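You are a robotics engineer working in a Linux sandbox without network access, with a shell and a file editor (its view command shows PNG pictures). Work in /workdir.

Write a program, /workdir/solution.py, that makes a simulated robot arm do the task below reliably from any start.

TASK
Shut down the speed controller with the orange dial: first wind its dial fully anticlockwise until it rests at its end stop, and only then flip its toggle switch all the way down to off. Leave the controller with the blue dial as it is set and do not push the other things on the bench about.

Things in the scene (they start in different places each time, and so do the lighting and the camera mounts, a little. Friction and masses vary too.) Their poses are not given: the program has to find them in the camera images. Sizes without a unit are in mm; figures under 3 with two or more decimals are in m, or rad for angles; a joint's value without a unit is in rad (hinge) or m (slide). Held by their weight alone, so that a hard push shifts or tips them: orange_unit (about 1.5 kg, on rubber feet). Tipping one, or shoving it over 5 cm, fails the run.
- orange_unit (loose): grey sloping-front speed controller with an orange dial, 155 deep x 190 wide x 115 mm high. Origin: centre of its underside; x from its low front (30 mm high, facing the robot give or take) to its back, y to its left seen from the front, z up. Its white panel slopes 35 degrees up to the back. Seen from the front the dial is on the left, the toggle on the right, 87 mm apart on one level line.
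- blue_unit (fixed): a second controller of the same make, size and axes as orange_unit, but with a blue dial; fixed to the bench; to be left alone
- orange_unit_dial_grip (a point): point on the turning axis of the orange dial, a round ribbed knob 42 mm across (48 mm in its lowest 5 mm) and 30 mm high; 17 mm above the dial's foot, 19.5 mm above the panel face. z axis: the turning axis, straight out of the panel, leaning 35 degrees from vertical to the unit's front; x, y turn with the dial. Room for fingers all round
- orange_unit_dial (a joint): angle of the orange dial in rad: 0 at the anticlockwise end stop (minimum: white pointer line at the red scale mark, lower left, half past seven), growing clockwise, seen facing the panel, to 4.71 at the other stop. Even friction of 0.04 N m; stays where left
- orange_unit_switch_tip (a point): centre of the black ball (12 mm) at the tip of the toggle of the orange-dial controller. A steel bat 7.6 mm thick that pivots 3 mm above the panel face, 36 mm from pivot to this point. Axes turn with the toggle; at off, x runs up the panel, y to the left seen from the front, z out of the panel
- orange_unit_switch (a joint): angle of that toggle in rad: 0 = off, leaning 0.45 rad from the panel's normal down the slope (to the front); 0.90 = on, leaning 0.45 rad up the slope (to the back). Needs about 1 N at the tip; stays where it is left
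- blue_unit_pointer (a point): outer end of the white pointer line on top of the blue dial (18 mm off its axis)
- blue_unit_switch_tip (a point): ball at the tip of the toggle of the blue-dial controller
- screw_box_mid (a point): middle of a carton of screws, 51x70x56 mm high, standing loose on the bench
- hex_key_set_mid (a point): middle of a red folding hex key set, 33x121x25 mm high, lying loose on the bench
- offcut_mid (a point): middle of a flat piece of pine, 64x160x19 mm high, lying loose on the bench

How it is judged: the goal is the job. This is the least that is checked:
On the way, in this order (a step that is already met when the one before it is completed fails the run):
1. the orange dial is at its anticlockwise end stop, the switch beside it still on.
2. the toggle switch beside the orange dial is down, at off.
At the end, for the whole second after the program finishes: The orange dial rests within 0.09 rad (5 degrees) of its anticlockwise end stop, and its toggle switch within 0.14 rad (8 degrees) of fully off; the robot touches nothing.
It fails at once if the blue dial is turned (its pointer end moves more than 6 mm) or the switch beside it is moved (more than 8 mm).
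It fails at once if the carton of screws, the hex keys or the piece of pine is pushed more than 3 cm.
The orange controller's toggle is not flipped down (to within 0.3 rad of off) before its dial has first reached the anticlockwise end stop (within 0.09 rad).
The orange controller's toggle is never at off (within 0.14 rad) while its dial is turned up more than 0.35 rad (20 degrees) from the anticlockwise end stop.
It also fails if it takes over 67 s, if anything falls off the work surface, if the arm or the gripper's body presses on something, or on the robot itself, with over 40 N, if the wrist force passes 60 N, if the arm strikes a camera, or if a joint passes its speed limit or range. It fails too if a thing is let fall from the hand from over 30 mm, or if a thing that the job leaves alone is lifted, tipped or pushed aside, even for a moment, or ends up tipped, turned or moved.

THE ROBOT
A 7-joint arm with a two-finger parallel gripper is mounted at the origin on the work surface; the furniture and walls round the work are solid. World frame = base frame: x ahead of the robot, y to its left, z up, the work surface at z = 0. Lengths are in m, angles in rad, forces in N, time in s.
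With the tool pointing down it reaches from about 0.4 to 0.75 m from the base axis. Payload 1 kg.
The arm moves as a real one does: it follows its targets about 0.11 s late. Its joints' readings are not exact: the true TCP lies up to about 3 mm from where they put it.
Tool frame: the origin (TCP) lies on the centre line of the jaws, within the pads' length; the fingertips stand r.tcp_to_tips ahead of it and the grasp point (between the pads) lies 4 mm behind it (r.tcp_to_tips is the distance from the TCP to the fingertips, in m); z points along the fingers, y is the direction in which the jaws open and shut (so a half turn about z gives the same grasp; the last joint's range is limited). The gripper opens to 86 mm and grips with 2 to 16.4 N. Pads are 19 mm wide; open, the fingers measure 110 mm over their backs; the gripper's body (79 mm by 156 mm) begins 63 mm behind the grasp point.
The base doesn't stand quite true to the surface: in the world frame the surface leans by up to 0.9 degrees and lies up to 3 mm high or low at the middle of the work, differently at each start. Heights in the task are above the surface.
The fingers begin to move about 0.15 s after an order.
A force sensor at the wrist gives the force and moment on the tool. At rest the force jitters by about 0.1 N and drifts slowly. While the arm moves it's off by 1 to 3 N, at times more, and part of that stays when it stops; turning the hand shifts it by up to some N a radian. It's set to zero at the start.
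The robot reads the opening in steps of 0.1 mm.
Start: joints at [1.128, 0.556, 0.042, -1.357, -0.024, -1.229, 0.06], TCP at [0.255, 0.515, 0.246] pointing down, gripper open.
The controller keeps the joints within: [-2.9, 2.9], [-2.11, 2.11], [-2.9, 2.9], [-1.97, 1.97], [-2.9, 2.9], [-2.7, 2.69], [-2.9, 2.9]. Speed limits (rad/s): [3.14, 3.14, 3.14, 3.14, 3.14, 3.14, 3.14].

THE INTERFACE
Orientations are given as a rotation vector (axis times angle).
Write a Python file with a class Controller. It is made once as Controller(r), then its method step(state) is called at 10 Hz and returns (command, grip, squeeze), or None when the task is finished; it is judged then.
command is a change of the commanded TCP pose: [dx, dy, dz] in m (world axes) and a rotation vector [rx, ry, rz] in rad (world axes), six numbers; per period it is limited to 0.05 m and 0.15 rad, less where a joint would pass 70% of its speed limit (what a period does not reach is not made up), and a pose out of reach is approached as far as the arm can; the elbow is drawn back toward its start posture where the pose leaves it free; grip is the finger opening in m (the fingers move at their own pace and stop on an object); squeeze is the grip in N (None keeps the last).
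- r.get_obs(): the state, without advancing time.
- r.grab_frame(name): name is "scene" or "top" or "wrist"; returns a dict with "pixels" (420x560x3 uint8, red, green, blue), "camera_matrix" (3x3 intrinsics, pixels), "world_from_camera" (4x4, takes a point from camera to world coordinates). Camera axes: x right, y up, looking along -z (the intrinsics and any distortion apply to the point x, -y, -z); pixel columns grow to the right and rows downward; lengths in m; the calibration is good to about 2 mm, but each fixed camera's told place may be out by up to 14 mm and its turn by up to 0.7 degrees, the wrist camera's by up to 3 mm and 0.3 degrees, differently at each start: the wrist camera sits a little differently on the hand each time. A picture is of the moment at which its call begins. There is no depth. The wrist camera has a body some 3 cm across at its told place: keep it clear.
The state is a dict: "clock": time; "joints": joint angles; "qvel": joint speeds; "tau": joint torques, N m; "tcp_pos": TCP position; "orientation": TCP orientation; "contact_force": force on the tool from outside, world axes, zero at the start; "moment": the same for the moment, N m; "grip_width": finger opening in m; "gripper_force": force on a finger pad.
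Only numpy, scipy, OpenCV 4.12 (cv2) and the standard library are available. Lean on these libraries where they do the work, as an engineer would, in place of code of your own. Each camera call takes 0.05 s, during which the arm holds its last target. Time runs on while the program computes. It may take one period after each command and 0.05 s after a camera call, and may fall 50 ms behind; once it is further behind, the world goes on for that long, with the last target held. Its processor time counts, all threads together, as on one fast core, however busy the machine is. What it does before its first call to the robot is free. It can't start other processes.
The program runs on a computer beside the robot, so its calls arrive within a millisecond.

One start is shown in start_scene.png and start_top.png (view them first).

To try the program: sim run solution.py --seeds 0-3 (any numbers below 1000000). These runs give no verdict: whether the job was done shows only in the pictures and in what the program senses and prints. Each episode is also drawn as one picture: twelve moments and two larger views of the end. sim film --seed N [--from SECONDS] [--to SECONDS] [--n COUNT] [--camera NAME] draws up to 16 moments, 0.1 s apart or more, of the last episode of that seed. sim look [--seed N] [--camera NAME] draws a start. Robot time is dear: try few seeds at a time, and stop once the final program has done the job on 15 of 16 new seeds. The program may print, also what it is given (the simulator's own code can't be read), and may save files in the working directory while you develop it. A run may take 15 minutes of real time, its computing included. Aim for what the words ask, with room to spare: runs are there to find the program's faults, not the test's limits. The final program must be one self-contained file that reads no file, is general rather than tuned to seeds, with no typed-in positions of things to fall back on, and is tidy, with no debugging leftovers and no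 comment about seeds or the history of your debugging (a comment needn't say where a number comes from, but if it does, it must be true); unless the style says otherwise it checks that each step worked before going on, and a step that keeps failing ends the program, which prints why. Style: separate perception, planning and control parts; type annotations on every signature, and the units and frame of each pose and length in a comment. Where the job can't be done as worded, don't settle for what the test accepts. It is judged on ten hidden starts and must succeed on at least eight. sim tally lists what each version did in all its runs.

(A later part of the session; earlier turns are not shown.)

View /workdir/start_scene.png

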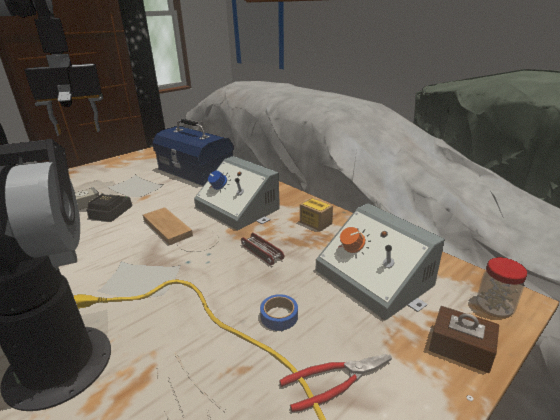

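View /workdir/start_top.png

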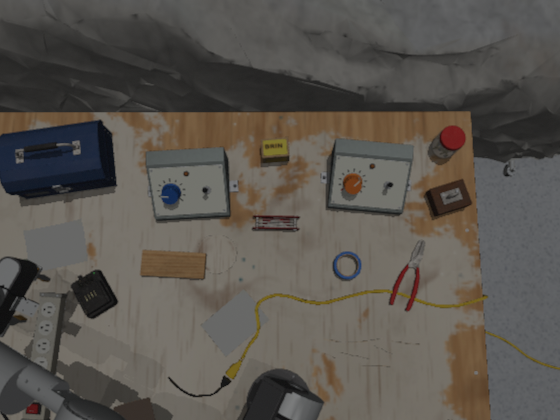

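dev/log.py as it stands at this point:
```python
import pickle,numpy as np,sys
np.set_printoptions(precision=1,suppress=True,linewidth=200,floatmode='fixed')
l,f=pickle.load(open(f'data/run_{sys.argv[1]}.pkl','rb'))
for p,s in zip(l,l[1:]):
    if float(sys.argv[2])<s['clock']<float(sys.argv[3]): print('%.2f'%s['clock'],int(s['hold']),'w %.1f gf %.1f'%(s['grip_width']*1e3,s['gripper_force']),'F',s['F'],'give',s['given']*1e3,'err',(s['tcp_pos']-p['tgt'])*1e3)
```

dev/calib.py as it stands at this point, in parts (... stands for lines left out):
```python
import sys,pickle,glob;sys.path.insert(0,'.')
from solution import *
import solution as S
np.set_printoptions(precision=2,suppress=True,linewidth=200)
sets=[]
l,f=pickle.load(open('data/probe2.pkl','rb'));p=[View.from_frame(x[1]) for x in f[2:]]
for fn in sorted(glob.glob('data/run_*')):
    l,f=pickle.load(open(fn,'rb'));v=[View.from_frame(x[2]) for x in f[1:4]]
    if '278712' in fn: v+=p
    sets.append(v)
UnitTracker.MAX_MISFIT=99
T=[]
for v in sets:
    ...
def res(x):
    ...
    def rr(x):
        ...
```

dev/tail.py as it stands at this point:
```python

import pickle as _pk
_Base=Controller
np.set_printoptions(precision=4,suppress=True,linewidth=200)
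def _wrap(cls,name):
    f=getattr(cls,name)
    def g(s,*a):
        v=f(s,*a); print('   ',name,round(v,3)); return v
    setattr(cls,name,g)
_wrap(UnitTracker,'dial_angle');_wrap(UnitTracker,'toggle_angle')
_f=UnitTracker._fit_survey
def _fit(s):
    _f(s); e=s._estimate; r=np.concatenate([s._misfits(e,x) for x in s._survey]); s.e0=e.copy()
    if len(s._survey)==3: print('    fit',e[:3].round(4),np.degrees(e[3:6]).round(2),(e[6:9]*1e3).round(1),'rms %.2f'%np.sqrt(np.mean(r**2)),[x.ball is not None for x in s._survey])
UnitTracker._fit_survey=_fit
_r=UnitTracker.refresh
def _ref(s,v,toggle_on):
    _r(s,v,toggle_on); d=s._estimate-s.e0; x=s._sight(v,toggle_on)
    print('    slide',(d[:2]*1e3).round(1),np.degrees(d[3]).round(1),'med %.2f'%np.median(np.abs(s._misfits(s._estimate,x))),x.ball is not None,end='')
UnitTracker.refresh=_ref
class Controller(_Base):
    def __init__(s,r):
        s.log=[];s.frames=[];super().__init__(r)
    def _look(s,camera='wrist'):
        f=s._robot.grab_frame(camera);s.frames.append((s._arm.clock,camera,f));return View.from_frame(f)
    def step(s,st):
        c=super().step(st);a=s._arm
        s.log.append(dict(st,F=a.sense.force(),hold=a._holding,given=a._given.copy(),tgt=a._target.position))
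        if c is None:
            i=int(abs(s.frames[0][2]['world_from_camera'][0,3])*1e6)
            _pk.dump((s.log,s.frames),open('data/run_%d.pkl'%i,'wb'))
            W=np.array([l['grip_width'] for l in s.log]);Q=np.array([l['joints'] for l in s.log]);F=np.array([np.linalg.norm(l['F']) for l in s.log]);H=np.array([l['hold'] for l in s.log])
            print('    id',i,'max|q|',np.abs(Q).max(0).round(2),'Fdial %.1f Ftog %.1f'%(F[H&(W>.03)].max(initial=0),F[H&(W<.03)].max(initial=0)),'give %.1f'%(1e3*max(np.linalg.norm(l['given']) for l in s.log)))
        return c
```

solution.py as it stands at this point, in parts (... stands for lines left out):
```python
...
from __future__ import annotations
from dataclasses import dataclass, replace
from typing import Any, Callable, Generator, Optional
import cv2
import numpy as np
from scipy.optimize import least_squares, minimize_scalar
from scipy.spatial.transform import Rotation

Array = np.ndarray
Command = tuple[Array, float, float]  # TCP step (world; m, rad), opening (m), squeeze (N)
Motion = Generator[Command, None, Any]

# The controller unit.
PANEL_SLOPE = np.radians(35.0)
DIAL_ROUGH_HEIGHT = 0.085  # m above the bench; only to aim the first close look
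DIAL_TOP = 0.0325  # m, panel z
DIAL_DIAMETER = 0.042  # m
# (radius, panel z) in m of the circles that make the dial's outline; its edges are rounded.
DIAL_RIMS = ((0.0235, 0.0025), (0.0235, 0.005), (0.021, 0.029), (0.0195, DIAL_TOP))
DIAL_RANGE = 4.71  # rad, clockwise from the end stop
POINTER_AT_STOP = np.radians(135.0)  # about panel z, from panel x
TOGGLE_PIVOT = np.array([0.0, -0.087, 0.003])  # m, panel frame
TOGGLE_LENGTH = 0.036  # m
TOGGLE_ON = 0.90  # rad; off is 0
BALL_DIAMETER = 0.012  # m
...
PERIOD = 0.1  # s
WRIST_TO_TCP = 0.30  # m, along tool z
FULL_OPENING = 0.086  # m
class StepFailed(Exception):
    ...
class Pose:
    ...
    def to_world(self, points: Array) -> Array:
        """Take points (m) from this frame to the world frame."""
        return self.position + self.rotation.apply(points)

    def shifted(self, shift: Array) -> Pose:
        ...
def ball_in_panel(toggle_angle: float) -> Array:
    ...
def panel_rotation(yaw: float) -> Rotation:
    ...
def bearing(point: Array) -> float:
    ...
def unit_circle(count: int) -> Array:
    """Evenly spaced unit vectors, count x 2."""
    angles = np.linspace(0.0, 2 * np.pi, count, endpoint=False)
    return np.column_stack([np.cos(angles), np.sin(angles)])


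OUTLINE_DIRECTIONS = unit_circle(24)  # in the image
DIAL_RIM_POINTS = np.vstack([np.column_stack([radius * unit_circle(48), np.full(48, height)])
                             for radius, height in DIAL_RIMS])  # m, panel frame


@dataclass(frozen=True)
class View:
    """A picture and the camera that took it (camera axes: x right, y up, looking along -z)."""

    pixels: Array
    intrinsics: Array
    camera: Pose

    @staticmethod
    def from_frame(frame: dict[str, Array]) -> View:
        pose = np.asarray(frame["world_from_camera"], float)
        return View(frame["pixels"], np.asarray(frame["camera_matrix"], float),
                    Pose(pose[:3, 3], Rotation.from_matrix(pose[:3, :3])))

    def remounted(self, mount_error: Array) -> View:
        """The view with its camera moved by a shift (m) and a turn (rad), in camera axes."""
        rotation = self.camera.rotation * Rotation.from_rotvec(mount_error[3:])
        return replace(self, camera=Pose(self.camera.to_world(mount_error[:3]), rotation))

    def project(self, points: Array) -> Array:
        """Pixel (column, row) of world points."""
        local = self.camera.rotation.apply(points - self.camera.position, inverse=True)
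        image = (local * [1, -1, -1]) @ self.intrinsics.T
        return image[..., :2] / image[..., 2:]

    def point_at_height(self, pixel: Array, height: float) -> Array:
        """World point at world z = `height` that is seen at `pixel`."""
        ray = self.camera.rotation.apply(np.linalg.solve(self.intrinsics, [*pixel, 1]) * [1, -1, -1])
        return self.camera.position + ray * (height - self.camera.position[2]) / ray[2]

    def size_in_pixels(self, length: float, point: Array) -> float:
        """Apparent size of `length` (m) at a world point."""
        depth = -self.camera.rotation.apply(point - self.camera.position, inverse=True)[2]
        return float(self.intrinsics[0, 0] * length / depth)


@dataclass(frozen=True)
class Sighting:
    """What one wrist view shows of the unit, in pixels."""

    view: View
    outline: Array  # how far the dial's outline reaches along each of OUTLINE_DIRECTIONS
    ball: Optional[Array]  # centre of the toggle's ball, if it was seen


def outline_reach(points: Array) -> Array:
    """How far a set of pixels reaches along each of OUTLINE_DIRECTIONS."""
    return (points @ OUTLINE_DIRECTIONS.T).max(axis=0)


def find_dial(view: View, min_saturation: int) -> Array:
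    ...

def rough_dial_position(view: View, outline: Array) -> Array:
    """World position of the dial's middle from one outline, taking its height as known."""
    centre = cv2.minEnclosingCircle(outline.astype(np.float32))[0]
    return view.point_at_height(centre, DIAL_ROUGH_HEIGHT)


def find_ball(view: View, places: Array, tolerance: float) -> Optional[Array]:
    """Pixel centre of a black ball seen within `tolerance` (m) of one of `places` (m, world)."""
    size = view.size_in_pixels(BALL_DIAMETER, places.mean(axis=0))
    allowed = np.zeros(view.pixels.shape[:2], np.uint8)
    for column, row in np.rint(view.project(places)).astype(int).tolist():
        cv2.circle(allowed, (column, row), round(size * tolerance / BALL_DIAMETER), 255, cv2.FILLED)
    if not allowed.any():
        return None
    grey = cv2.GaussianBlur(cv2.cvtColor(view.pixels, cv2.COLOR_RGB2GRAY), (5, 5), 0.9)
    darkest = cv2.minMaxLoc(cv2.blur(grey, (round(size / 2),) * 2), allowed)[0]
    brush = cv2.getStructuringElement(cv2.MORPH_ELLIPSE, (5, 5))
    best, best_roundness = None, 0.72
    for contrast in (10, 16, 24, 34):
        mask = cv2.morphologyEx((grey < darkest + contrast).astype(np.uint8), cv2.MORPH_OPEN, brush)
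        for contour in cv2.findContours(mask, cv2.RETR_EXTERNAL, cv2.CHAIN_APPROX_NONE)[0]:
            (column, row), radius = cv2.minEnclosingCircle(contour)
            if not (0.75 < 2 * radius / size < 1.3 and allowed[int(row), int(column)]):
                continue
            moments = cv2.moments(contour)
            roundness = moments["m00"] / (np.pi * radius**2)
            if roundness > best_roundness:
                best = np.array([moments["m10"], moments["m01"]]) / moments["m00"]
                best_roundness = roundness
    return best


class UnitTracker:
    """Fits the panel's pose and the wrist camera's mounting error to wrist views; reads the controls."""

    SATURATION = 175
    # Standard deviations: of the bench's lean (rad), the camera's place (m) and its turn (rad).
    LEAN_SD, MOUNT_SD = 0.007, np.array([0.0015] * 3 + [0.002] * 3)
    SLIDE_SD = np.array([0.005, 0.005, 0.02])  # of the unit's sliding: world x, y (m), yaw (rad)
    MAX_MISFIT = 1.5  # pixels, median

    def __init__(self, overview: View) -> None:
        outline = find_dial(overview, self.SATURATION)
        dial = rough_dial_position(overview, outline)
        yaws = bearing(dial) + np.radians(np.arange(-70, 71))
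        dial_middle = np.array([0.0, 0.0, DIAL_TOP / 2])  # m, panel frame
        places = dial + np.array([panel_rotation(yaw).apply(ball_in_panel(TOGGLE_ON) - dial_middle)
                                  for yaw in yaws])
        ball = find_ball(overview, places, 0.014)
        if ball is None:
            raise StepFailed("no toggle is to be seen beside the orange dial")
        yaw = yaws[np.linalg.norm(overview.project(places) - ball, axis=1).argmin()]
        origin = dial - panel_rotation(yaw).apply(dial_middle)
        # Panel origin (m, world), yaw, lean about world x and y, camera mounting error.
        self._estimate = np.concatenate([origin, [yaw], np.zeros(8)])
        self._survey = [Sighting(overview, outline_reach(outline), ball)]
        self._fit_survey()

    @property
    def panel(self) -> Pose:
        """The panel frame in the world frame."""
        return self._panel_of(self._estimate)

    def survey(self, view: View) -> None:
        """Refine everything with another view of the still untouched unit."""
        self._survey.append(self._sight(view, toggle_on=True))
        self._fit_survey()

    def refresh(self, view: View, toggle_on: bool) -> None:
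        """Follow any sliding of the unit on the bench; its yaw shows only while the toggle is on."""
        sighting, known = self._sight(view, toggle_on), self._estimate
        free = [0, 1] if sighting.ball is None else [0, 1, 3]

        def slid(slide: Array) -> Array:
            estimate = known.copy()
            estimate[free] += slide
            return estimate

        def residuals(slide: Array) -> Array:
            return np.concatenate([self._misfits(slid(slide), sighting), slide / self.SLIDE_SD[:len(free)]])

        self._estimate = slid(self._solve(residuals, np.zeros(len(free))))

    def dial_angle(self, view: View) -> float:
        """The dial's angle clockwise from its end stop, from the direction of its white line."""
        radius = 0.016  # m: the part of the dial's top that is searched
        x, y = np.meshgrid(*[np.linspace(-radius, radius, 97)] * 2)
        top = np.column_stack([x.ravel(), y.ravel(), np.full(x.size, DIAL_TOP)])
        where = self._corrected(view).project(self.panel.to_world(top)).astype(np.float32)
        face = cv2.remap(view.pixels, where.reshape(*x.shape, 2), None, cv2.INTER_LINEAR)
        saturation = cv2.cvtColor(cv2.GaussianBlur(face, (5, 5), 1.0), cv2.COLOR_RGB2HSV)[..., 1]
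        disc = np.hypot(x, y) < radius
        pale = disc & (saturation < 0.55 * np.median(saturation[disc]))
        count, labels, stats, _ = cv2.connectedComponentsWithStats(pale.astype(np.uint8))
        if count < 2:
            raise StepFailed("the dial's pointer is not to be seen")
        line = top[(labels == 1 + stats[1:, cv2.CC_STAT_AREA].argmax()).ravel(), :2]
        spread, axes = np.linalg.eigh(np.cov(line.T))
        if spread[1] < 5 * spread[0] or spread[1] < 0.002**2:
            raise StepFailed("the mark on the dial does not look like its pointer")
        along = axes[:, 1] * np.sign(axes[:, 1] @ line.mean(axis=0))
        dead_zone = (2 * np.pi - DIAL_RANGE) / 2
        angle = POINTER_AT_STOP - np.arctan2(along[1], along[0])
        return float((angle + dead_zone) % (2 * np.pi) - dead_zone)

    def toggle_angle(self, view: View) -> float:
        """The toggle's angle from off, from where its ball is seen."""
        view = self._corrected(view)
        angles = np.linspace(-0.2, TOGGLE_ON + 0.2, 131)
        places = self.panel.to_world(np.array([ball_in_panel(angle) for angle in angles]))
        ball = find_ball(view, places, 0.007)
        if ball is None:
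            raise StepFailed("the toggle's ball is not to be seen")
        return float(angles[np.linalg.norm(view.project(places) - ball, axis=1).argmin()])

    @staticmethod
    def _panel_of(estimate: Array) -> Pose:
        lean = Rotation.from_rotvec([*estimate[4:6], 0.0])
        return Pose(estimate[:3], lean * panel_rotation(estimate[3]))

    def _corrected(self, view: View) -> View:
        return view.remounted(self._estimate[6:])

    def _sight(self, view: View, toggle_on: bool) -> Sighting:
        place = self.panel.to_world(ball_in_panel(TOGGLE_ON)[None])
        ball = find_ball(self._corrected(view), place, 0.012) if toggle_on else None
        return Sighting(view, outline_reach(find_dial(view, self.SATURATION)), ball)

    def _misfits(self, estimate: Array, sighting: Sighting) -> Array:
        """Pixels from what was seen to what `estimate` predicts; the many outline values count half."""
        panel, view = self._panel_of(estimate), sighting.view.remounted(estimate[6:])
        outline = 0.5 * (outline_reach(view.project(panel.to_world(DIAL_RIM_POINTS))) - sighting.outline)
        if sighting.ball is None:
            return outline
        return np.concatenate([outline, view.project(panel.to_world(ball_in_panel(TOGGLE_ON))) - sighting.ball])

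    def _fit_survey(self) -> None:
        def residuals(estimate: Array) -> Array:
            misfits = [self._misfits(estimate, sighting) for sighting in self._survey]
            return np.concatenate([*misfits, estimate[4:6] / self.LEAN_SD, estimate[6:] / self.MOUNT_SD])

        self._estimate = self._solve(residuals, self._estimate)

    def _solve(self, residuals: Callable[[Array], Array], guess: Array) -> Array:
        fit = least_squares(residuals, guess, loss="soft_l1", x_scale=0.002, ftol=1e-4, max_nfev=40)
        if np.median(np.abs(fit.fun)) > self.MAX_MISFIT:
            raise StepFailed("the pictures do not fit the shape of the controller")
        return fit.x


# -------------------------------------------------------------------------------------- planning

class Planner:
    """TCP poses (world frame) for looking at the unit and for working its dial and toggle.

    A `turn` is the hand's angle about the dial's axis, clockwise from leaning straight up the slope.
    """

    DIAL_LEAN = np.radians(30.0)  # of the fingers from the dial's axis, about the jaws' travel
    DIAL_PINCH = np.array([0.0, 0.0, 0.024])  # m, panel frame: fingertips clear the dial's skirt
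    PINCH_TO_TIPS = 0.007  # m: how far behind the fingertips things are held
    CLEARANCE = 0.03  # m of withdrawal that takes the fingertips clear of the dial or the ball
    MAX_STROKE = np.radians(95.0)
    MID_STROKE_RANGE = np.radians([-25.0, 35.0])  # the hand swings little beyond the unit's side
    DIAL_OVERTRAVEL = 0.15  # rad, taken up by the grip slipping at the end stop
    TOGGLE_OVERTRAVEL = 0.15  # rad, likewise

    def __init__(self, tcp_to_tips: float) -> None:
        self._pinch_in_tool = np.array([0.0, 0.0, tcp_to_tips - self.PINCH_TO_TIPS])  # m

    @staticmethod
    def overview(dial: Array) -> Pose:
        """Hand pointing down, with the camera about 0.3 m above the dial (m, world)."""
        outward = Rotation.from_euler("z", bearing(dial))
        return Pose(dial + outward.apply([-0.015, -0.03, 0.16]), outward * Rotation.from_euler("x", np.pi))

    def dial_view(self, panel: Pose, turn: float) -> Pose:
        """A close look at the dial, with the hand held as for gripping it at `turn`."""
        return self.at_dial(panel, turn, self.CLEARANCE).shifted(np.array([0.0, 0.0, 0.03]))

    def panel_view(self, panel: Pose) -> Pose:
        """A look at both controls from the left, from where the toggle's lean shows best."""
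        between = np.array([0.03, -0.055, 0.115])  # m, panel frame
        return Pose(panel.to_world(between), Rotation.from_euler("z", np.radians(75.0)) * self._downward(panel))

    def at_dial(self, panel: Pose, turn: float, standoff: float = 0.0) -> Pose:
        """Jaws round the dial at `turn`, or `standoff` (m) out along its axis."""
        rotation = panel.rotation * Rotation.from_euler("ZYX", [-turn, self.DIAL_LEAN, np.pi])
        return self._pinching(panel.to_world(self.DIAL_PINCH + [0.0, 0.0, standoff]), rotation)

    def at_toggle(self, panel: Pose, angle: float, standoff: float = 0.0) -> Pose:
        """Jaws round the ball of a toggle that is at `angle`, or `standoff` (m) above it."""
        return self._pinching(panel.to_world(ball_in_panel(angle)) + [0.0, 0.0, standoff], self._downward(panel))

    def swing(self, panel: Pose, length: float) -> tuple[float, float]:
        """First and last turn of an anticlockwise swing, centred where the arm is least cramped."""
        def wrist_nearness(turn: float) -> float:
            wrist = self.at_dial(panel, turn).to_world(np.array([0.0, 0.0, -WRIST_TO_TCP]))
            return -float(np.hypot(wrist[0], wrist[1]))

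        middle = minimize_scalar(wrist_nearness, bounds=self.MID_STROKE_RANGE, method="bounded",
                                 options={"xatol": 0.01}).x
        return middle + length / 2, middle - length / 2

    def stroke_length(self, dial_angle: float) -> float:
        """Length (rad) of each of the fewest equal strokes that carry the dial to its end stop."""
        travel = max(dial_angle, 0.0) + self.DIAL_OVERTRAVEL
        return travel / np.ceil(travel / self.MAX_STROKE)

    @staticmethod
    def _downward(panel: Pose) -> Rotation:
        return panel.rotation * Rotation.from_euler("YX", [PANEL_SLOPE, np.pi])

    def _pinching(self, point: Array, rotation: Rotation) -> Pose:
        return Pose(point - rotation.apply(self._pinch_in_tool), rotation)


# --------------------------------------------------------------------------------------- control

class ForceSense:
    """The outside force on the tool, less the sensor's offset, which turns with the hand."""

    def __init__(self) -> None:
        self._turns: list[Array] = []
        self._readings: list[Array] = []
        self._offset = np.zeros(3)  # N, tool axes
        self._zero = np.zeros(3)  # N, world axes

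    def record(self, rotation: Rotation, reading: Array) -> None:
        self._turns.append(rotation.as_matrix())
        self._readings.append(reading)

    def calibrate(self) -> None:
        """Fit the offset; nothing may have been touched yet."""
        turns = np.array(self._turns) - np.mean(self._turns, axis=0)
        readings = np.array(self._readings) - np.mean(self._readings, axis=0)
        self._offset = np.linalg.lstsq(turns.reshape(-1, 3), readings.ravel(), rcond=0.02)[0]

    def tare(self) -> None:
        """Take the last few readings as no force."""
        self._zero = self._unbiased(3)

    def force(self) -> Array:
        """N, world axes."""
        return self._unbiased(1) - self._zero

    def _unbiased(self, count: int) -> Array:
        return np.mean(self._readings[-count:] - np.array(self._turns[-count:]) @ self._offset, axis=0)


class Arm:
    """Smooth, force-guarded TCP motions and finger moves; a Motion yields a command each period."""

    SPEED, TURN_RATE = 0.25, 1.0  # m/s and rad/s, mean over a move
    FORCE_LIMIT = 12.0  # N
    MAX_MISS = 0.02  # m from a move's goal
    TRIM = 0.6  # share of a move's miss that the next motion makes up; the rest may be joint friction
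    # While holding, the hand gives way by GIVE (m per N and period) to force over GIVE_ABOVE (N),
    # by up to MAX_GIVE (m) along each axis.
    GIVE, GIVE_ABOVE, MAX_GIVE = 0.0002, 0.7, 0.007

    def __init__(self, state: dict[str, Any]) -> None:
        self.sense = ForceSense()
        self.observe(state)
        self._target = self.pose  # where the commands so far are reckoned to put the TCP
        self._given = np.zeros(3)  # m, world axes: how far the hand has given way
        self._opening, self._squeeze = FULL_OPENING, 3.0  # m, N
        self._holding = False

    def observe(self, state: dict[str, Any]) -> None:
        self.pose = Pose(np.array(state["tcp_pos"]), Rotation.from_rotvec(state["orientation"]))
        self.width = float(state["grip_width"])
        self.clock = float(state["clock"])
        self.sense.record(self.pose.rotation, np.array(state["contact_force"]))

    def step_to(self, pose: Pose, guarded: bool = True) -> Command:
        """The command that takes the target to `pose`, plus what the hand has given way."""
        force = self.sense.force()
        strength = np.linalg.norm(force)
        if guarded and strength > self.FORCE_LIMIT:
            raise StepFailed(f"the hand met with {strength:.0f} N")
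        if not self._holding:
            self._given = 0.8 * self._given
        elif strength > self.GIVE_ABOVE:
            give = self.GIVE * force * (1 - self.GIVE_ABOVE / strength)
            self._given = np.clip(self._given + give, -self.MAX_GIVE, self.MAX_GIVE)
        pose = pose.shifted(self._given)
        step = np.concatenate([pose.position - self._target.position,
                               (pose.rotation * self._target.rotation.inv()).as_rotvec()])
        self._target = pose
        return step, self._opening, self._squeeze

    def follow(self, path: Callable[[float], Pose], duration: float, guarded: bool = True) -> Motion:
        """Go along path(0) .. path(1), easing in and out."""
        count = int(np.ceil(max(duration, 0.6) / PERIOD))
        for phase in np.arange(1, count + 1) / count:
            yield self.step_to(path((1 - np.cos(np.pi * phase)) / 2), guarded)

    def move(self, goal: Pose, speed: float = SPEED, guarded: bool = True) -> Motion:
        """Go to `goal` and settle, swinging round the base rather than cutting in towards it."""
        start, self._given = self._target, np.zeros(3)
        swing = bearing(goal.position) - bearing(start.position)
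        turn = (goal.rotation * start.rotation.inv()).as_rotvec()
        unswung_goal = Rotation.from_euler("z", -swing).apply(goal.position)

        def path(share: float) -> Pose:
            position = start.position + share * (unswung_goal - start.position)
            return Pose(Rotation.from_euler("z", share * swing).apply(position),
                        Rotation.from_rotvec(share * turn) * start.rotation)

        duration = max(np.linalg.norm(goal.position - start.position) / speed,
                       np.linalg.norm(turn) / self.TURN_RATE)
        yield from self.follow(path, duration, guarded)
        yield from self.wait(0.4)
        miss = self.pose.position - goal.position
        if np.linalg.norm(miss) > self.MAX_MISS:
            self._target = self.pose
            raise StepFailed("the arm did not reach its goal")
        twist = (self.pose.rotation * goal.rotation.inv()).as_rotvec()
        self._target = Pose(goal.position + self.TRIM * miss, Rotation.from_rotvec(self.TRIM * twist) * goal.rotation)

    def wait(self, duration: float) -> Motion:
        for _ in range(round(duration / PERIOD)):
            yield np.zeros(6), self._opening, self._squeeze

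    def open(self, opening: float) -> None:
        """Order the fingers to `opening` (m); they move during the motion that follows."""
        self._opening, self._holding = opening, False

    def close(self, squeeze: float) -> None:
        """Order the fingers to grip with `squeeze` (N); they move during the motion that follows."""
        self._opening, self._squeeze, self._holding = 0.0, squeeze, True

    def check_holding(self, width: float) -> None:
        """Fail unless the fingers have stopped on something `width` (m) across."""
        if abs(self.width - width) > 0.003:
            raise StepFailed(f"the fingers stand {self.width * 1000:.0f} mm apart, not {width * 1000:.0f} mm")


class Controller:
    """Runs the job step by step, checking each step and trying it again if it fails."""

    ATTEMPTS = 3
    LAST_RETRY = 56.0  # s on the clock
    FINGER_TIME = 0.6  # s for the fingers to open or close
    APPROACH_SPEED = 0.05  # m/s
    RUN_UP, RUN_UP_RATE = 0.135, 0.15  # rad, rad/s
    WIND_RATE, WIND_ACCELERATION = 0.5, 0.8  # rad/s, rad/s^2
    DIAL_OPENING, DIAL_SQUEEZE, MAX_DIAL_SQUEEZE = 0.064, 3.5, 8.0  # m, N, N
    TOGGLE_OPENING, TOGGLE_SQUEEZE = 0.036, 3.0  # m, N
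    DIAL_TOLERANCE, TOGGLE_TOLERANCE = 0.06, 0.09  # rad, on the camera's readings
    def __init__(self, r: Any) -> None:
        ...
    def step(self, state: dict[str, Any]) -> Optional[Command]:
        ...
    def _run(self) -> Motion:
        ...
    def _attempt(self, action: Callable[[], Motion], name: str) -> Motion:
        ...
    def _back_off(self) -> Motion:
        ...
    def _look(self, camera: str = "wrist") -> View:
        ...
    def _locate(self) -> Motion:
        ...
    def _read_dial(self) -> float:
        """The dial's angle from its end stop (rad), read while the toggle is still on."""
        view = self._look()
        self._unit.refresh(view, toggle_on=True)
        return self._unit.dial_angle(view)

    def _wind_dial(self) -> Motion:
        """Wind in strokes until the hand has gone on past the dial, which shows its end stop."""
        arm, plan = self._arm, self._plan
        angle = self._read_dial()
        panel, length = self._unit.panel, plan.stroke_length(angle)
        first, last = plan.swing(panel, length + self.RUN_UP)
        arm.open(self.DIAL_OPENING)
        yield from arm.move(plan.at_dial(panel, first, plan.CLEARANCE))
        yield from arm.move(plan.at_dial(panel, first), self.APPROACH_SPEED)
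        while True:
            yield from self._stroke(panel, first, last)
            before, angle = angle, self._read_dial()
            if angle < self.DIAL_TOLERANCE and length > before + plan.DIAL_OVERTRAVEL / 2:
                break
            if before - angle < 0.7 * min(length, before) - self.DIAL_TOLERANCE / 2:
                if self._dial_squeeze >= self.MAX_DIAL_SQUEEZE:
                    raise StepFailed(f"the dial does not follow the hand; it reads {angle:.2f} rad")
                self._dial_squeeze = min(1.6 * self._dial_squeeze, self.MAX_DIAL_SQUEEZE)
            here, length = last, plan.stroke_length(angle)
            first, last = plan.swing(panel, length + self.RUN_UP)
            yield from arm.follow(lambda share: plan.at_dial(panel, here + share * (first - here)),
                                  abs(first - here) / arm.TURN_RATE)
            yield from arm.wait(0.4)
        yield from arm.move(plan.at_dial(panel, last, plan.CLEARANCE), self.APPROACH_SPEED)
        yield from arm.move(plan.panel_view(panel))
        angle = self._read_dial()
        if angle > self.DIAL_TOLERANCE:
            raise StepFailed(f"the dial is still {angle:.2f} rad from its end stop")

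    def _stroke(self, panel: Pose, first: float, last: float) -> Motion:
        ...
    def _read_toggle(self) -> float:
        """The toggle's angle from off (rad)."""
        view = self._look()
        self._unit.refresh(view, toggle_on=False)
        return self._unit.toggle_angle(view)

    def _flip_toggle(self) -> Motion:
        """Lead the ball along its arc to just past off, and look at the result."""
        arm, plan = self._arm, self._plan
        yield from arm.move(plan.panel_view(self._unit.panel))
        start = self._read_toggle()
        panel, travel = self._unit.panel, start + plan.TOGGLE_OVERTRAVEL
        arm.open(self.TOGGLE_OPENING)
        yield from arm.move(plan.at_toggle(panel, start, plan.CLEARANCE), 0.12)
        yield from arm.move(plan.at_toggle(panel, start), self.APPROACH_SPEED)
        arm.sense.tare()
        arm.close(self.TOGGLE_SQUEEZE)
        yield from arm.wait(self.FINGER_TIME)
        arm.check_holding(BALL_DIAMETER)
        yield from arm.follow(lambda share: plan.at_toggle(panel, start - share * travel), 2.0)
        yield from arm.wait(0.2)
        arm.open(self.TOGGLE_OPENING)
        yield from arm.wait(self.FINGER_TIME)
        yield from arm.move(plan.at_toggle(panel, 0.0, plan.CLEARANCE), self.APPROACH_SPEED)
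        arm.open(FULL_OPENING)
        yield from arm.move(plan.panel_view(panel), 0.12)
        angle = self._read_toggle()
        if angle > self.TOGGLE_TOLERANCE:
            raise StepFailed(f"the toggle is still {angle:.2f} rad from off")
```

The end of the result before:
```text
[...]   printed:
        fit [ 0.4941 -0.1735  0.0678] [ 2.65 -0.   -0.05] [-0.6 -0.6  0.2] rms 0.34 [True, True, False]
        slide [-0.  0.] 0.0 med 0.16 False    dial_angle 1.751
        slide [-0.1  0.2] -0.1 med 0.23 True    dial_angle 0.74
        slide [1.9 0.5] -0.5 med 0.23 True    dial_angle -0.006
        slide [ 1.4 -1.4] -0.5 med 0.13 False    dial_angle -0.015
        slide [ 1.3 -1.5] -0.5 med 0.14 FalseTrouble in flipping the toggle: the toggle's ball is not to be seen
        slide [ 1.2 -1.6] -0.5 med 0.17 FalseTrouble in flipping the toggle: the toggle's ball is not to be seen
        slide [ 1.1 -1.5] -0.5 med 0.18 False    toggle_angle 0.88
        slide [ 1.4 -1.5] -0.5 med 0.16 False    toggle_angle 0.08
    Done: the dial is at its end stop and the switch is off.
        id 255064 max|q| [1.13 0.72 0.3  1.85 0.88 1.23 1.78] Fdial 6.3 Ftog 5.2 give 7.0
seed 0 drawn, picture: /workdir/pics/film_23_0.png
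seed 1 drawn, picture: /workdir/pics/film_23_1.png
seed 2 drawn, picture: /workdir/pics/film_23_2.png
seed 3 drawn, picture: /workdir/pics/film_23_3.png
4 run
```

```bash
cd /workdir; python3 - <<'E'
import pickle,cv2,numpy as np
I=[]
for n,ks in (('278712',(8,10,11)),('285231',(7,8,9)),('255064',(8,10,11))):
    l,f=pickle.load(open(f'data/run_{n}.pkl','rb'))
    I.append(np.hstack([f[k][2]['pixels'][...,::-1] for k in ks]))
cv2.imwrite('m.png',np.vstack(I))
E
python3 dev/log.py 255064 11.5 17.5 | cut -c1-120
```

View /workdir/m.png

```text
11.55 1 w 41.9 gf 3.5 F [3.1 1.1 1.0] give [-3.1 -0.7 -0.7] err [2.3 0.1 0.8]
11.65 1 w 41.9 gf 3.5 F [4.5 0.6 0.0] give [-2.4 -0.6 -0.7] err [ 1.8 -0.2  0.6]
11.75 1 w 41.9 gf 3.5 F [ 4.9  0.8 -0.5] give [-1.5 -0.4 -0.8] err [ 1.1 -0.3  0.7]
11.85 1 w 41.9 gf 3.5 F [ 4.8  0.6 -0.1] give [-0.7 -0.3 -0.8] err [ 0.3 -0.5  0.8]
11.95 1 w 41.9 gf 3.5 F [4.6 0.7 1.3] give [ 0.1 -0.2 -0.6] err [-0.5 -0.6  0.8]
12.05 1 w 41.9 gf 3.5 F [ 3.3 -0.0  2.5] give [ 0.6 -0.2 -0.2] err [-1.2 -0.8  0.6]
12.15 0 w 41.9 gf 3.5 F [ 2.7 -0.3  2.9] give [ 0.6 -0.2 -0.2] err [-1.7 -0.8  0.2]
12.25 0 w 41.9 gf 3.5 F [ 2.4 -0.6  2.6] give [ 0.6 -0.2 -0.2] err [-1.7 -0.8  0.2]
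12.35 0 w 45.8 gf 0.0 F [ 0.1  0.0 -0.3] give [ 0.6 -0.2 -0.2] err [-4.1 -0.1 -0.7]
12.45 0 w 60.0 gf 0.0 F [ 0.5 -0.4  0.0] give [ 0.6 -0.2 -0.2] err [-4.4 -0.4 -0.8]
12.55 0 w 63.6 gf 0.0 F [-0.3  0.0 -0.4] give [ 0.6 -0.2 -0.2] err [-4.6  0.2 -1.2]
12.65 0 w 64.0 gf 0.0 F [ 0.3 -0.5  0.2] give [ 0.6 -0.2 -0.2] err [-3.6 -0.0 -0.6]
12.75 0 w 64.0 gf 0.0 F [-0.3 -0.3 -0.4] give [ 0.5 -0.2 -0.2] err [-4.2  0.4 -1.1]
12.90 0 w 64.0 gf 0.0 F [ 0.1  0.1 -0.3] give [ 0.4 -0.1 -0.1] err [-2.0  0.3 -0.2]
13.00 0 w 64.0 gf 0.0 F [ 0.3  0.7 -0.2] give [ 0.3 -0.1 -0.1] err [-0.5  1.3  0.9]
13.10 0 w 64.0 gf 0.0 F [-0.1 -0.4 -0.3] give [ 0.3 -0.1 -0.1] err [-0.9 -0.8  2.3]
13.20 0 w 64.0 gf 0.0 F [-0.0  0.3 -0.0] give [ 0.2 -0.1 -0.1] err [-0.1 -0.9  3.4]
13.30 0 w 64.0 gf 0.0 F [-0.9 -0.9 -0.2] give [ 0.2 -0.1 -0.1] err [-0.5 -1.4  3.1]
13.40 0 w 64.0 gf 0.0 F [-0.4 -0.6  0.6] give [ 0.1 -0.0 -0.0] err [-0.7 -2.2  2.9]
13.50 0 w 64.0 gf 0.0 F [ 0.9  0.9 -0.2] give [ 0.1 -0.0 -0.0] err [-0.9 -2.9  2.5]
13.60 0 w 64.0 gf 0.0 F [-0.2 -0.8 -1.7] give [ 0.1 -0.0 -0.0] err [-1.3 -3.6  2.2]
13.70 0 w 64.0 gf 0.0 F [-0.5 -0.4 -0.2] give [ 0.1 -0.0 -0.0] err [ 0.4 -5.5  2.7]
13.80 0 w 64.0 gf 0.0 F [-0.4 -0.8  0.6] give [ 0.1 -0.0 -0.0] err [ 1.6 -7.3  3.2]
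13.90 0 w 64.0 gf 0.0 F [-0.2 -0.6 -0.4] give [ 0.1 -0.0 -0.0] err [ 1.1 -7.3  2.9]
14.00 0 w 64.0 gf 0.0 F [-0.4  0.0  0.2] give [ 0.1 -0.0 -0.0] err [ 0.8 -5.2  2.4]
14.10 0 w 64.0 gf 0.0 F [-0.3  0.2 -0.1] give [ 0.1 -0.0 -0.0] err [ 0.7 -2.1  1.7]
14.20 0 w 64.0 gf 0.0 F [ 0.0 -0.1 -0.3] give [ 0.1 -0.0 -0.0] err [ 0.4 -1.0  1.1]
14.30 0 w 64.0 gf 0.0 F [ 0.2 -0.1  0.1] give [ 0.0 -0.0 -0.0] err [ 0.0 -0.5  0.8]
14.40 0 w 64.0 gf 0.0 F [ 0.1 -0.5 -0.0] give [ 0.0 -0.0 -0.0] err [-0.1 -0.1  0.6]
14.50 0 w 64.0 gf 0.0 F [0.2 0.2 0.1] give [ 0.0 -0.0 -0.0] err [-0.9 -0.2  0.2]
14.60 1 w 64.0 gf 0.0 F [-0.2 -0.7  0.1] give [ 0.0 -0.0 -0.0] err [-2.6 -1.2 -0.9]
14.70 1 w 64.0 gf 0.0 F [-0.3 -0.1  0.1] give [ 0.0 -0.0 -0.0] err [-3.0 -0.1 -1.9]
14.80 1 w 60.0 gf 0.0 F [ 0.2 -0.6  0.1] give [ 0.0 -0.0 -0.0] err [-3.3  1.1 -2.8]
14.90 1 w 44.3 gf 2.0 F [2.6 1.4 0.8] give [0.4 0.2 0.1] err [-3.1  2.1 -2.5]
15.00 1 w 41.9 gf 3.5 F [ 0.7  1.4 -2.1] give [ 0.5  0.4 -0.2] err [-2.7  2.5 -1.9]
15.10 1 w 41.9 gf 3.5 F [ 0.1  1.4 -3.7] give [ 0.5  0.7 -0.8] err [-2.8  2.3 -1.6]
15.20 1 w 41.9 gf 3.5 F [-0.1  2.2 -4.6] give [ 0.5  1.0 -1.6] err [-2.8  1.9 -1.0]
15.30 1 w 41.9 gf 3.5 F [-1.1  2.4 -3.9] give [ 0.3  1.4 -2.2] err [-2.8  1.5 -0.2]
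15.40 1 w 41.9 gf 3.5 F [-2.3  2.8 -2.2] give [-0.0  1.9 -2.6] err [-2.6  1.0  0.4]
15.50 1 w 41.9 gf 3.5 F [-3.8  2.0  0.4] give [-0.7  2.2 -2.5] err [-2.3  0.5  0.6]
15.60 1 w 41.9 gf 3.5 F [-5.7  0.8  1.3] give [-1.7  2.4 -2.3] err [-1.7  0.0  0.5]
15.70 1 w 41.9 gf 3.5 F [-5.3 -0.6  0.3] give [-2.6  2.3 -2.3] err [-0.7 -0.2  0.2]
15.80 1 w 41.9 gf 3.5 F [-4.2 -0.1 -3.2] give [-3.3  2.3 -2.8] err [ 0.7 -0.3  0.2]
15.90 1 w 41.9 gf 3.5 F [-3.0  0.2 -5.5] give [-3.9  2.3 -3.8] err [ 2.7 -0.3  1.0]
16.00 1 w 41.9 gf 3.5 F [-1.8 -0.1 -4.8] give [-4.2  2.3 -4.6] err [ 3.2 -0.6  1.9]
16.10 1 w 41.9 gf 3.5 F [-1.8  0.2 -2.2] give [-4.4  2.3 -4.9] err [ 3.4 -0.7  2.6]
16.20 1 w 41.9 gf 3.5 F [-0.6 -0.0  1.9] give [-4.5  2.3 -4.7] err [ 3.6 -0.9  2.9]
16.30 1 w 41.9 gf 3.5 F [ 0.2 -0.5  4.6] give [-4.5  2.2 -3.9] err [ 3.6 -1.1  2.5]
16.40 1 w 41.9 gf 3.5 F [ 1.0 -1.0  4.2] give [-4.3  2.1 -3.2] err [ 3.5 -1.2  1.7]
16.50 1 w 41.9 gf 3.5 F [ 3.0 -1.2  2.4] give [-3.8  1.9 -2.8] err [ 3.3 -1.2  1.0]
16.60 1 w 41.9 gf 3.5 F [ 4.7 -1.3  0.2] give [-3.0  1.6 -2.8] err [ 2.8 -1.2  0.6]
16.70 1 w 41.9 gf 3.5 F [ 5.1 -2.5 -0.1] give [-2.1  1.2 -2.8] err [ 2.0 -1.1  0.6]
16.80 1 w 41.9 gf 3.5 F [ 4.7 -1.8 -0.4] give [-1.3  0.9 -2.9] err [ 1.1 -0.9  0.6]
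16.90 1 w 41.9 gf 3.5 F [ 3.5 -1.5 -0.7] give [-0.7  0.6 -3.0] err [-0.4 -0.5  0.3]
17.00 1 w 41.9 gf 3.5 F [ 3.0 -2.5 -1.4] give [-0.2  0.2 -3.2] err [-1.7 -0.3 -0.1]
17.10 1 w 41.9 gf 3.5 F [ 2.1 -2.4 -1.6] give [ 0.1 -0.2 -3.5] err [-2.8 -0.0 -0.3]
17.20 1 w 41.8 gf 3.5 F [ 0.9 -2.4 -1.5] give [ 0.3 -0.5 -3.7] err [-3.6  0.3 -0.4]
17.30 0 w 41.8 gf 3.5 F [-0.6 -2.7 -1.3] give [ 0.3 -0.5 -3.7] err [-4.0  0.5 -0.4]
17.40 0 w 41.8 gf 3.5 F [-2.1 -2.0 -1.1] give [ 0.3 -0.5 -3.7] err [-4.1  0.4 -0.5]
```

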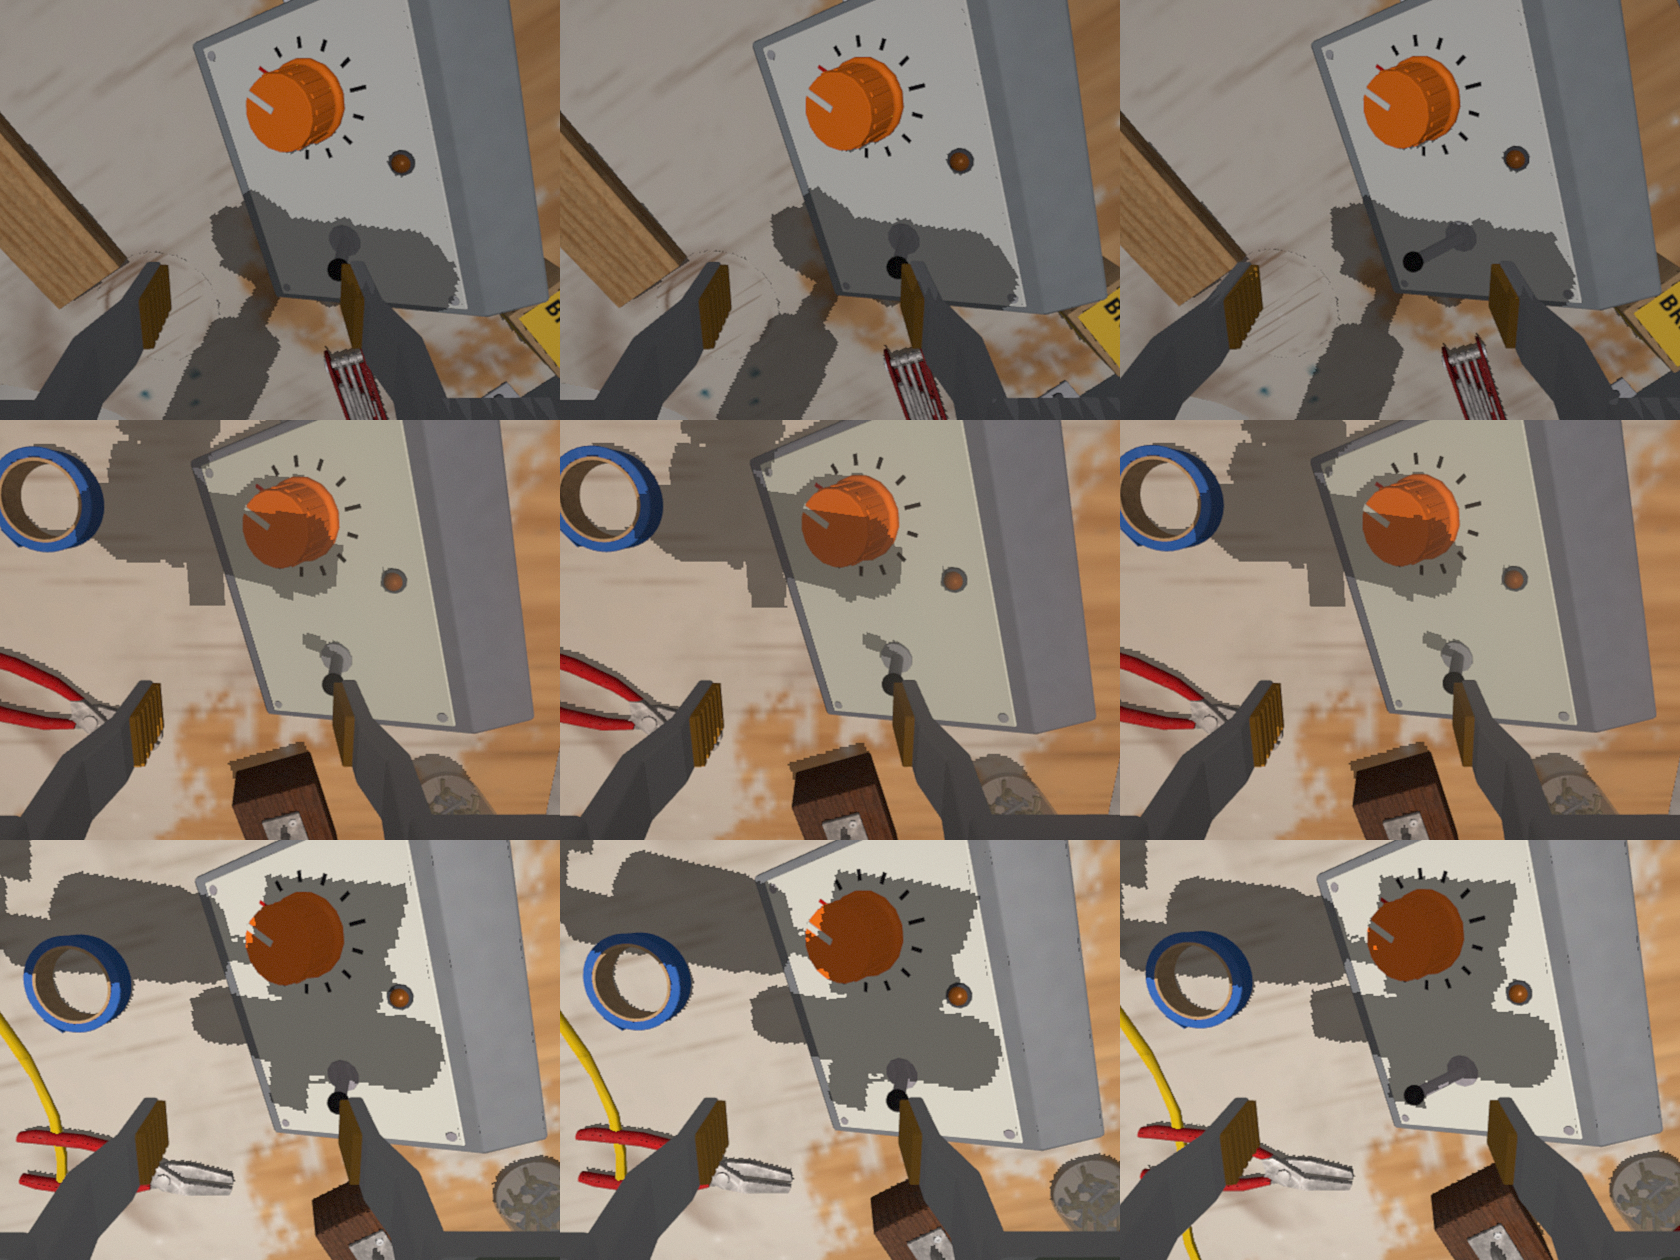

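```bash
cd /workdir; cat > dev/rect.py <<'E'
import sys,pickle,glob;sys.path.insert(0,'.')
from solution import *
out=[]
for fn in sorted(glob.glob('data/run_*')):
    l,f=pickle.load(open(fn,'rb'));v=[View.from_frame(x[2]) for x in f[1:]]
    t=UnitTracker(v[0]);t.survey(v[1]);t.survey(v[2]);row=[]
    for w in (v[0],v[-1]):
        t.refresh(w,False)
        y,x=np.meshgrid(np.arange(.06,-.15,-.0004),np.arange(.08,-.06,-.0004))
        P=np.c_[x.ravel(),y.ravel(),0*x.ravel()]
        im=cv2.remap(w.pixels[...,::-1].copy(),t._corrected(w).project(t.panel.to_world(P)).astype(np.float32).reshape(*x.shape,2),None,1)
        for u in (.06,0,-.04): cv2.line(im,(0,int((.08-u)/.0004)),(600,int((.08-u)/.0004)),(0,255,0),1)
        cv2.circle(im,(int(.147/.0004),200),22,(0,0,255),1);cv2.putText(im,fn[9:15],(5,20),0,.7,(0,255,255),2);row.append(im)
    out.append(np.hstack(row))
cv2.imwrite('m.png',np.vstack(out))
E
python3 dev/rect.py
```

View /workdir/m.png

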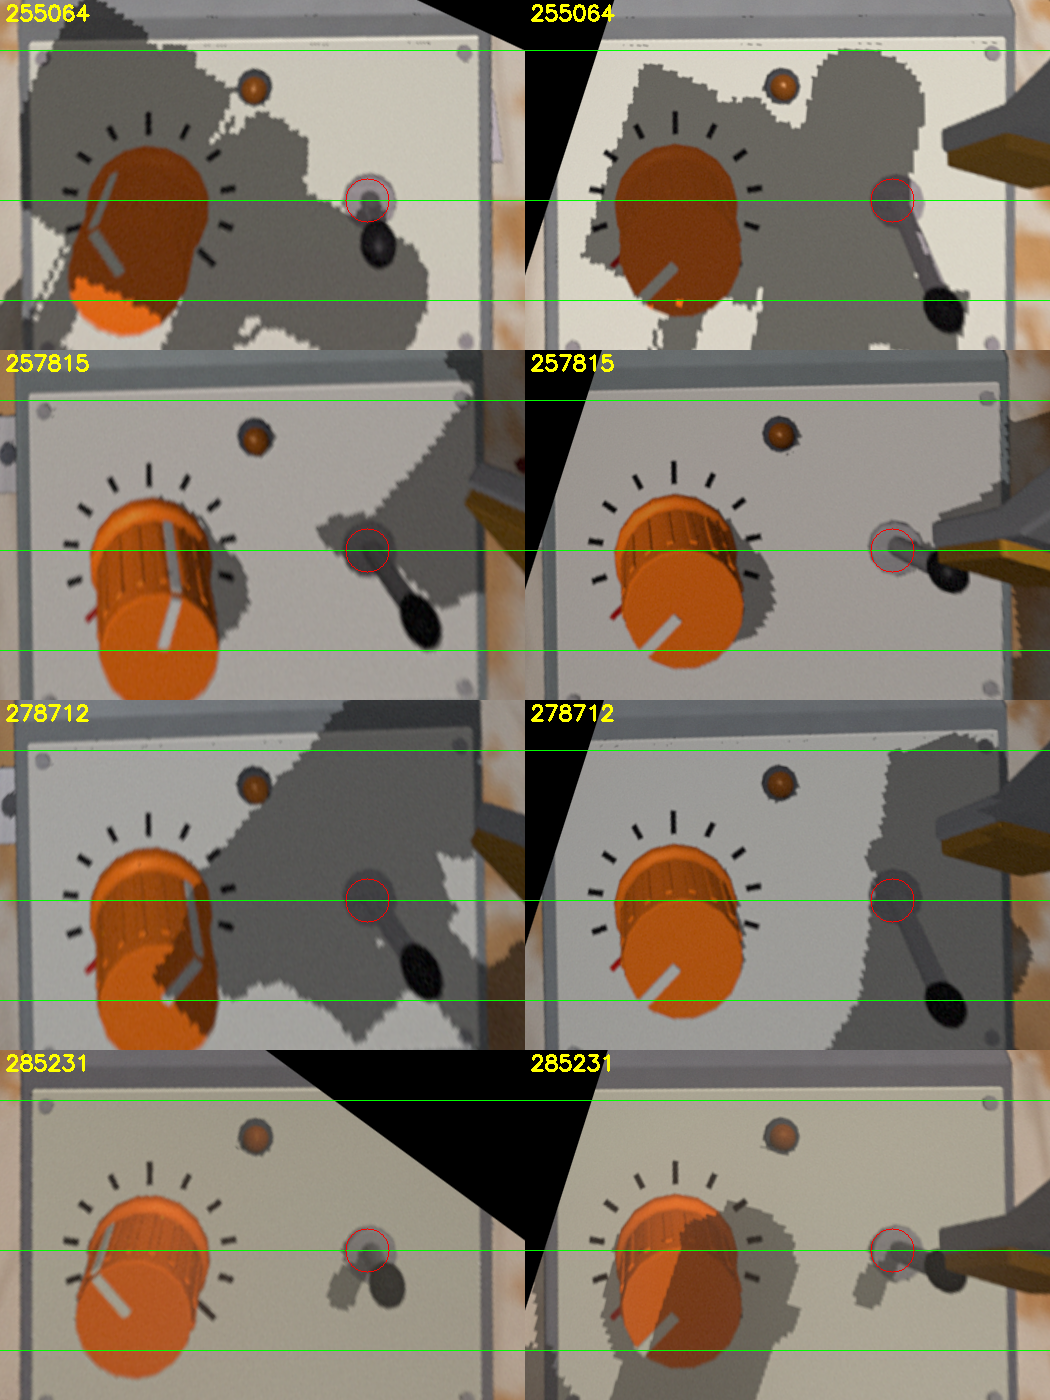

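```bash
cd /workdir; python3 - <<'E'
s=open('solution.py').read()
def rep(a,b):
    global s
    assert s.count(a)==1,a
    s=s.replace(a,b)
def between(a,b,new):
    global s
    i=s.index(a);j=s.index(b,i) if b else len(s)
    s=s[:i]+new+s[j:]
rep('''DIAL_ROUGH_HEIGHT =''','''PANEL_TOP_EDGE = 0.065  # m, panel x of the white plate's upper edge
PANEL_SIDES = (-0.130, 0.045)  # m, panel y of that edge's ends
DIAL_ROUGH_HEIGHT =''')
rep('''    def point_at_height(''','''    def sample(self, points: Array) -> Array:
        """Colours seen at a grid (rows x columns x 3) of world points; black outside the picture."""
        where = self.project(points.reshape(-1, 3)).reshape(*points.shape[:2], 2)
        return cv2.remap(self.pixels, where.astype(np.float32), None, cv2.INTER_LINEAR)

    def point_at_height(''')
rep('''        return self.position + self.rotation.apply(points)''','''        return self.position + points @ self.rotation.as_matrix().T''')
between('''    """What one wrist view shows''','def outline_reach','''    """What one wrist view shows of the unit."""

    view: View
    outline: Array  # pixels: how far the dial's outline reaches along each of OUTLINE_DIRECTIONS
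    edge: Optional[Array]  # camera axes: normal of the plane through the lens and the panel's top edge


''')
rep('''def find_ball(''','''def find_top_edge(view: View, panel: Pose) -> Optional[Array]:
    """Normal (camera axes) of the plane of sight of the panel's top edge, if enough of it shows."""
    across, along = np.arange(-0.012, 0.012, 0.0004), np.linspace(*PANEL_SIDES, 60)
    best_step, best_line = 0.05, None
    for slope in np.radians(np.arange(-6.0, 6.01, 0.2)):
        x = PANEL_TOP_EDGE + across[:, None] + slope * (along - along.mean())
        grid = panel.to_world(np.dstack([x, np.broadcast_to(along, x.shape), np.zeros_like(x)]))
        grey = cv2.cvtColor(view.sample(grid), cv2.COLOR_RGB2GRAY).astype(float)
        # Relative drop in brightness from white plate to grey case: the same in light and in shade.
        drop = np.where(grey[3:] > 0, (grey[:-3] - grey[3:]) / (grey[:-3] + 10), 0.0)
        steps = np.clip(drop, -0.3, 0.3).mean(axis=1)
        if steps.max() > best_step:
            best_step, best_line = steps.max(), grid[steps.argmax() + 1]
    if best_line is None or best_step < 0.1:
        return None
    normal = np.cross(best_line[0] - view.camera.position, best_line[-1] - view.camera.position)
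    return view.camera.rotation.apply(normal / np.linalg.norm(normal), inverse=True)


def find_ball(''')
rep('''    MAX_MISFIT =''','''    EDGE_SD = 0.004  # rad, of the direction in which the panel's edge is seen to run
    MAX_MISFIT =''')
rep('''        self._survey = [Sighting(overview, outline_reach(outline), ball)]
        self._fit_survey()
''','''        self._survey: list[Sighting] = []
        self.survey(overview)
''')
between('''        self._survey.append(self._sight''','''        def slid(''','''        self._survey.append(self._sight(view))

        def residuals(estimate: Array) -> Array:
            misfits = [self._misfits(estimate, sighting) for sighting in self._survey]
            return np.concatenate([*misfits, estimate[4:6] / self.LEAN_SD, estimate[6:] / self.MOUNT_SD])

        self._estimate = self._solve(residuals, self._estimate)

    def refresh(self, view: View) -> None:
        """Follow any sliding of the unit on the bench."""
        sighting, known = self._sight(view), self._estimate
        free = [0, 1] if sighting.edge is None else [0, 1, 3]

''')
between('''        top = np.column_stack([x.ravel()''','''        saturation =''','''        top = np.dstack([x, y, np.full_like(x, DIAL_TOP)])
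        face = self._corrected(view).sample(self.panel.to_world(top))
''')
rep("top[(labels == 1 + stats[1:, cv2.CC_STAT_AREA].argmax()).ravel(), :2]","top[labels == 1 + stats[1:, cv2.CC_STAT_AREA].argmax(), :2]")
between('''    def _sight(''','''    def _solve(''','''    def _sight(self, view: View) -> Sighting:
        outline = outline_reach(find_dial(view, self.SATURATION))
        return Sighting(view, outline, find_top_edge(self._corrected(view), self.panel))

    def _misfits(self, estimate: Array, sighting: Sighting) -> Array:
        """How far `estimate` is from what was seen, in standard deviations."""
        panel, view = self._panel_of(estimate), sighting.view.remounted(estimate[6:])
        outline = outline_reach(view.project(panel.to_world(DIAL_RIM_POINTS))) - sighting.outline
        if sighting.edge is None:
            return outline / self.OUTLINE_SD
        skew = view.camera.rotation.apply(sighting.edge) @ panel.rotation.apply([0.0, 1.0, 0.0])
        return np.append(outline / self.OUTLINE_SD, skew / self.EDGE_SD)

''')
rep("    MAX_MISFIT = 1.5  # pixels, median","    OUTLINE_SD = 2.0  # pixels\n    MAX_MISFIT = 1.5  # standard deviations, median")
rep('''        """The dial's angle from its end stop (rad), read while the toggle is still on."""''','''        """The dial's angle from its end stop (rad)."""''')
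s=s.replace("refresh(view, toggle_on=True)","refresh(view)").replace("refresh(view, toggle_on=False)","refresh(view)")
rep("between = np.array([0.03, -0.055, 0.115])","between = np.array([0.035, -0.072, 0.12])")
rep('''        yield from arm.move(plan.panel_view(panel))
        angle''','''        arm.open(FULL_OPENING)
        yield from arm.move(plan.panel_view(panel))
        angle''')
rep('''        yield from arm.move(plan.panel_view(self._unit.panel))
''','''        arm.open(FULL_OPENING)
        yield from arm.move(plan.panel_view(self._unit.panel))
''')
rep("WIND_RATE, WIND_ACCELERATION = 0.5, 0.8","WIND_RATE, WIND_ACCELERATION = 0.38, 0.5")
open('solution.py','w').write(s)
t=open('dev/tail.py').read()
i=t.index('_f=UnitTracker._fit');j=t.index('class Controller')
t=t[:i]+'''_f=UnitTracker.survey
def _fit(s,v):
    _f(s,v); e=s._estimate; r=np.concatenate([s._misfits(e,x) for x in s._survey]); s.e0=e.copy()
    if len(s._survey)==3: print('    fit',e[:3].round(4),np.degrees(e[3:6]).round(2),(e[6:9]*1e3).round(1),'rms %.2f'%np.sqrt(np.mean(r**2)),[x.edge is not None for x in s._survey])
UnitTracker.survey=_fit
_r=UnitTracker.refresh
def _ref(s,v):
    _r(s,v); d=s._estimate-s.e0
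    print('    slide',(d[:2]*1e3).round(1),np.degrees(d[3]).round(1),end='')
UnitTracker.refresh=_ref
'''+t[j:]
open('dev/tail.py','w').write(t)
E
cat > dev/off.py <<'E'
import sys,pickle,glob,time;sys.path.insert(0,'.')
from solution import *
np.set_printoptions(precision=1,suppress=True,linewidth=200)
for fn in sorted(glob.glob('data/run_*')):
    l,f=pickle.load(open(fn,'rb'));v=[View.from_frame(x[2]) for x in f[1:]]
    t0=time.process_time();t=UnitTracker(v[0]);t.survey(v[1]);t.survey(v[2]);e=t._estimate.copy()
    print(fn,'%.2fs'%(time.process_time()-t0),e[:3]*1e3,np.degrees(e[3:6]),e[6:9]*1e3)
    o=''
    for w in v:
        t.refresh(w);x=t._sight(w)
        o+='| %s%+.1f'%('E' if x.edge is not None else '-',np.degrees(t._estimate[3]-e[3]))
        for fn_ in (t.dial_angle,t.toggle_angle):
            try:o+=' %.2f'%fn_(w)
            except StepFailed:o+=' xx'
    print('   ',o)
E
python3 dev/off.py
```

```text
data/run_255064.pkl 0.12s [ 494.5 -173.4   67. ] [ 3.5 -0.1 -0.1] [-0.5 -0.1  0.4]
    | E-0.2 1.78 0.86| E+0.0 1.78 0.87| E-0.3 1.77 xx| E+0.0 1.77 xx| E+0.0 0.77 0.86| E-0.3 -0.00 0.86| E-0.3 0.01 xx| E-0.3 0.00 xx| E-0.5 -0.00 xx| E-0.3 -0.00 0.84| E-0.4 -0.00 0.01
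data/run_257815.pkl 0.12s [524.8 242.4  69.5] [-13.5   0.1  -0.1] [0.1 4.  0.5]
    | E-0.1 2.66 0.84| E-0.1 2.65 0.85| E-0.1 2.65 0.84| E-0.1 2.65 0.84| E+0.1 1.26 0.84| E-0.1 0.00 0.85| E-0.1 0.00 0.84| E+0.1 0.00 xx| E+0.1 0.00 xx| E+0.1 0.00 xx
data/run_278712.pkl 0.11s [556.1 241.4  73.8] [-16.    0.1  -0.1] [-0.   2.4  1. ]
    | E-0.0 3.08 0.83| E-0.5 3.08 0.84| E+0.1 3.10 0.82| E+0.1 3.10 0.82| E-0.2 1.40 0.84| E-0.2 -0.01 0.84| E-0.2 -0.00 0.84| E-0.0 -0.01 xx| E-0.0 -0.00 xx| E-0.0 0.00 0.81| E-0.0 -0.00 0.03
data/run_285231.pkl 0.11s [ 505.4 -179.7   71.1] [16.3 -0.1 -0. ] [1.6 0.7 2.5]
    | E-0.3 1.65 0.89| E-0.0 1.65 0.88| E+0.3 1.66 xx| E-0.0 1.66 xx| E+0.1 0.69 0.88| E+0.1 -0.01 0.88| E-0.0 -0.01 xx| E-0.0 -0.01 xx| E-0.1 -0.01 xx| E-0.1 -0.02 xx
```

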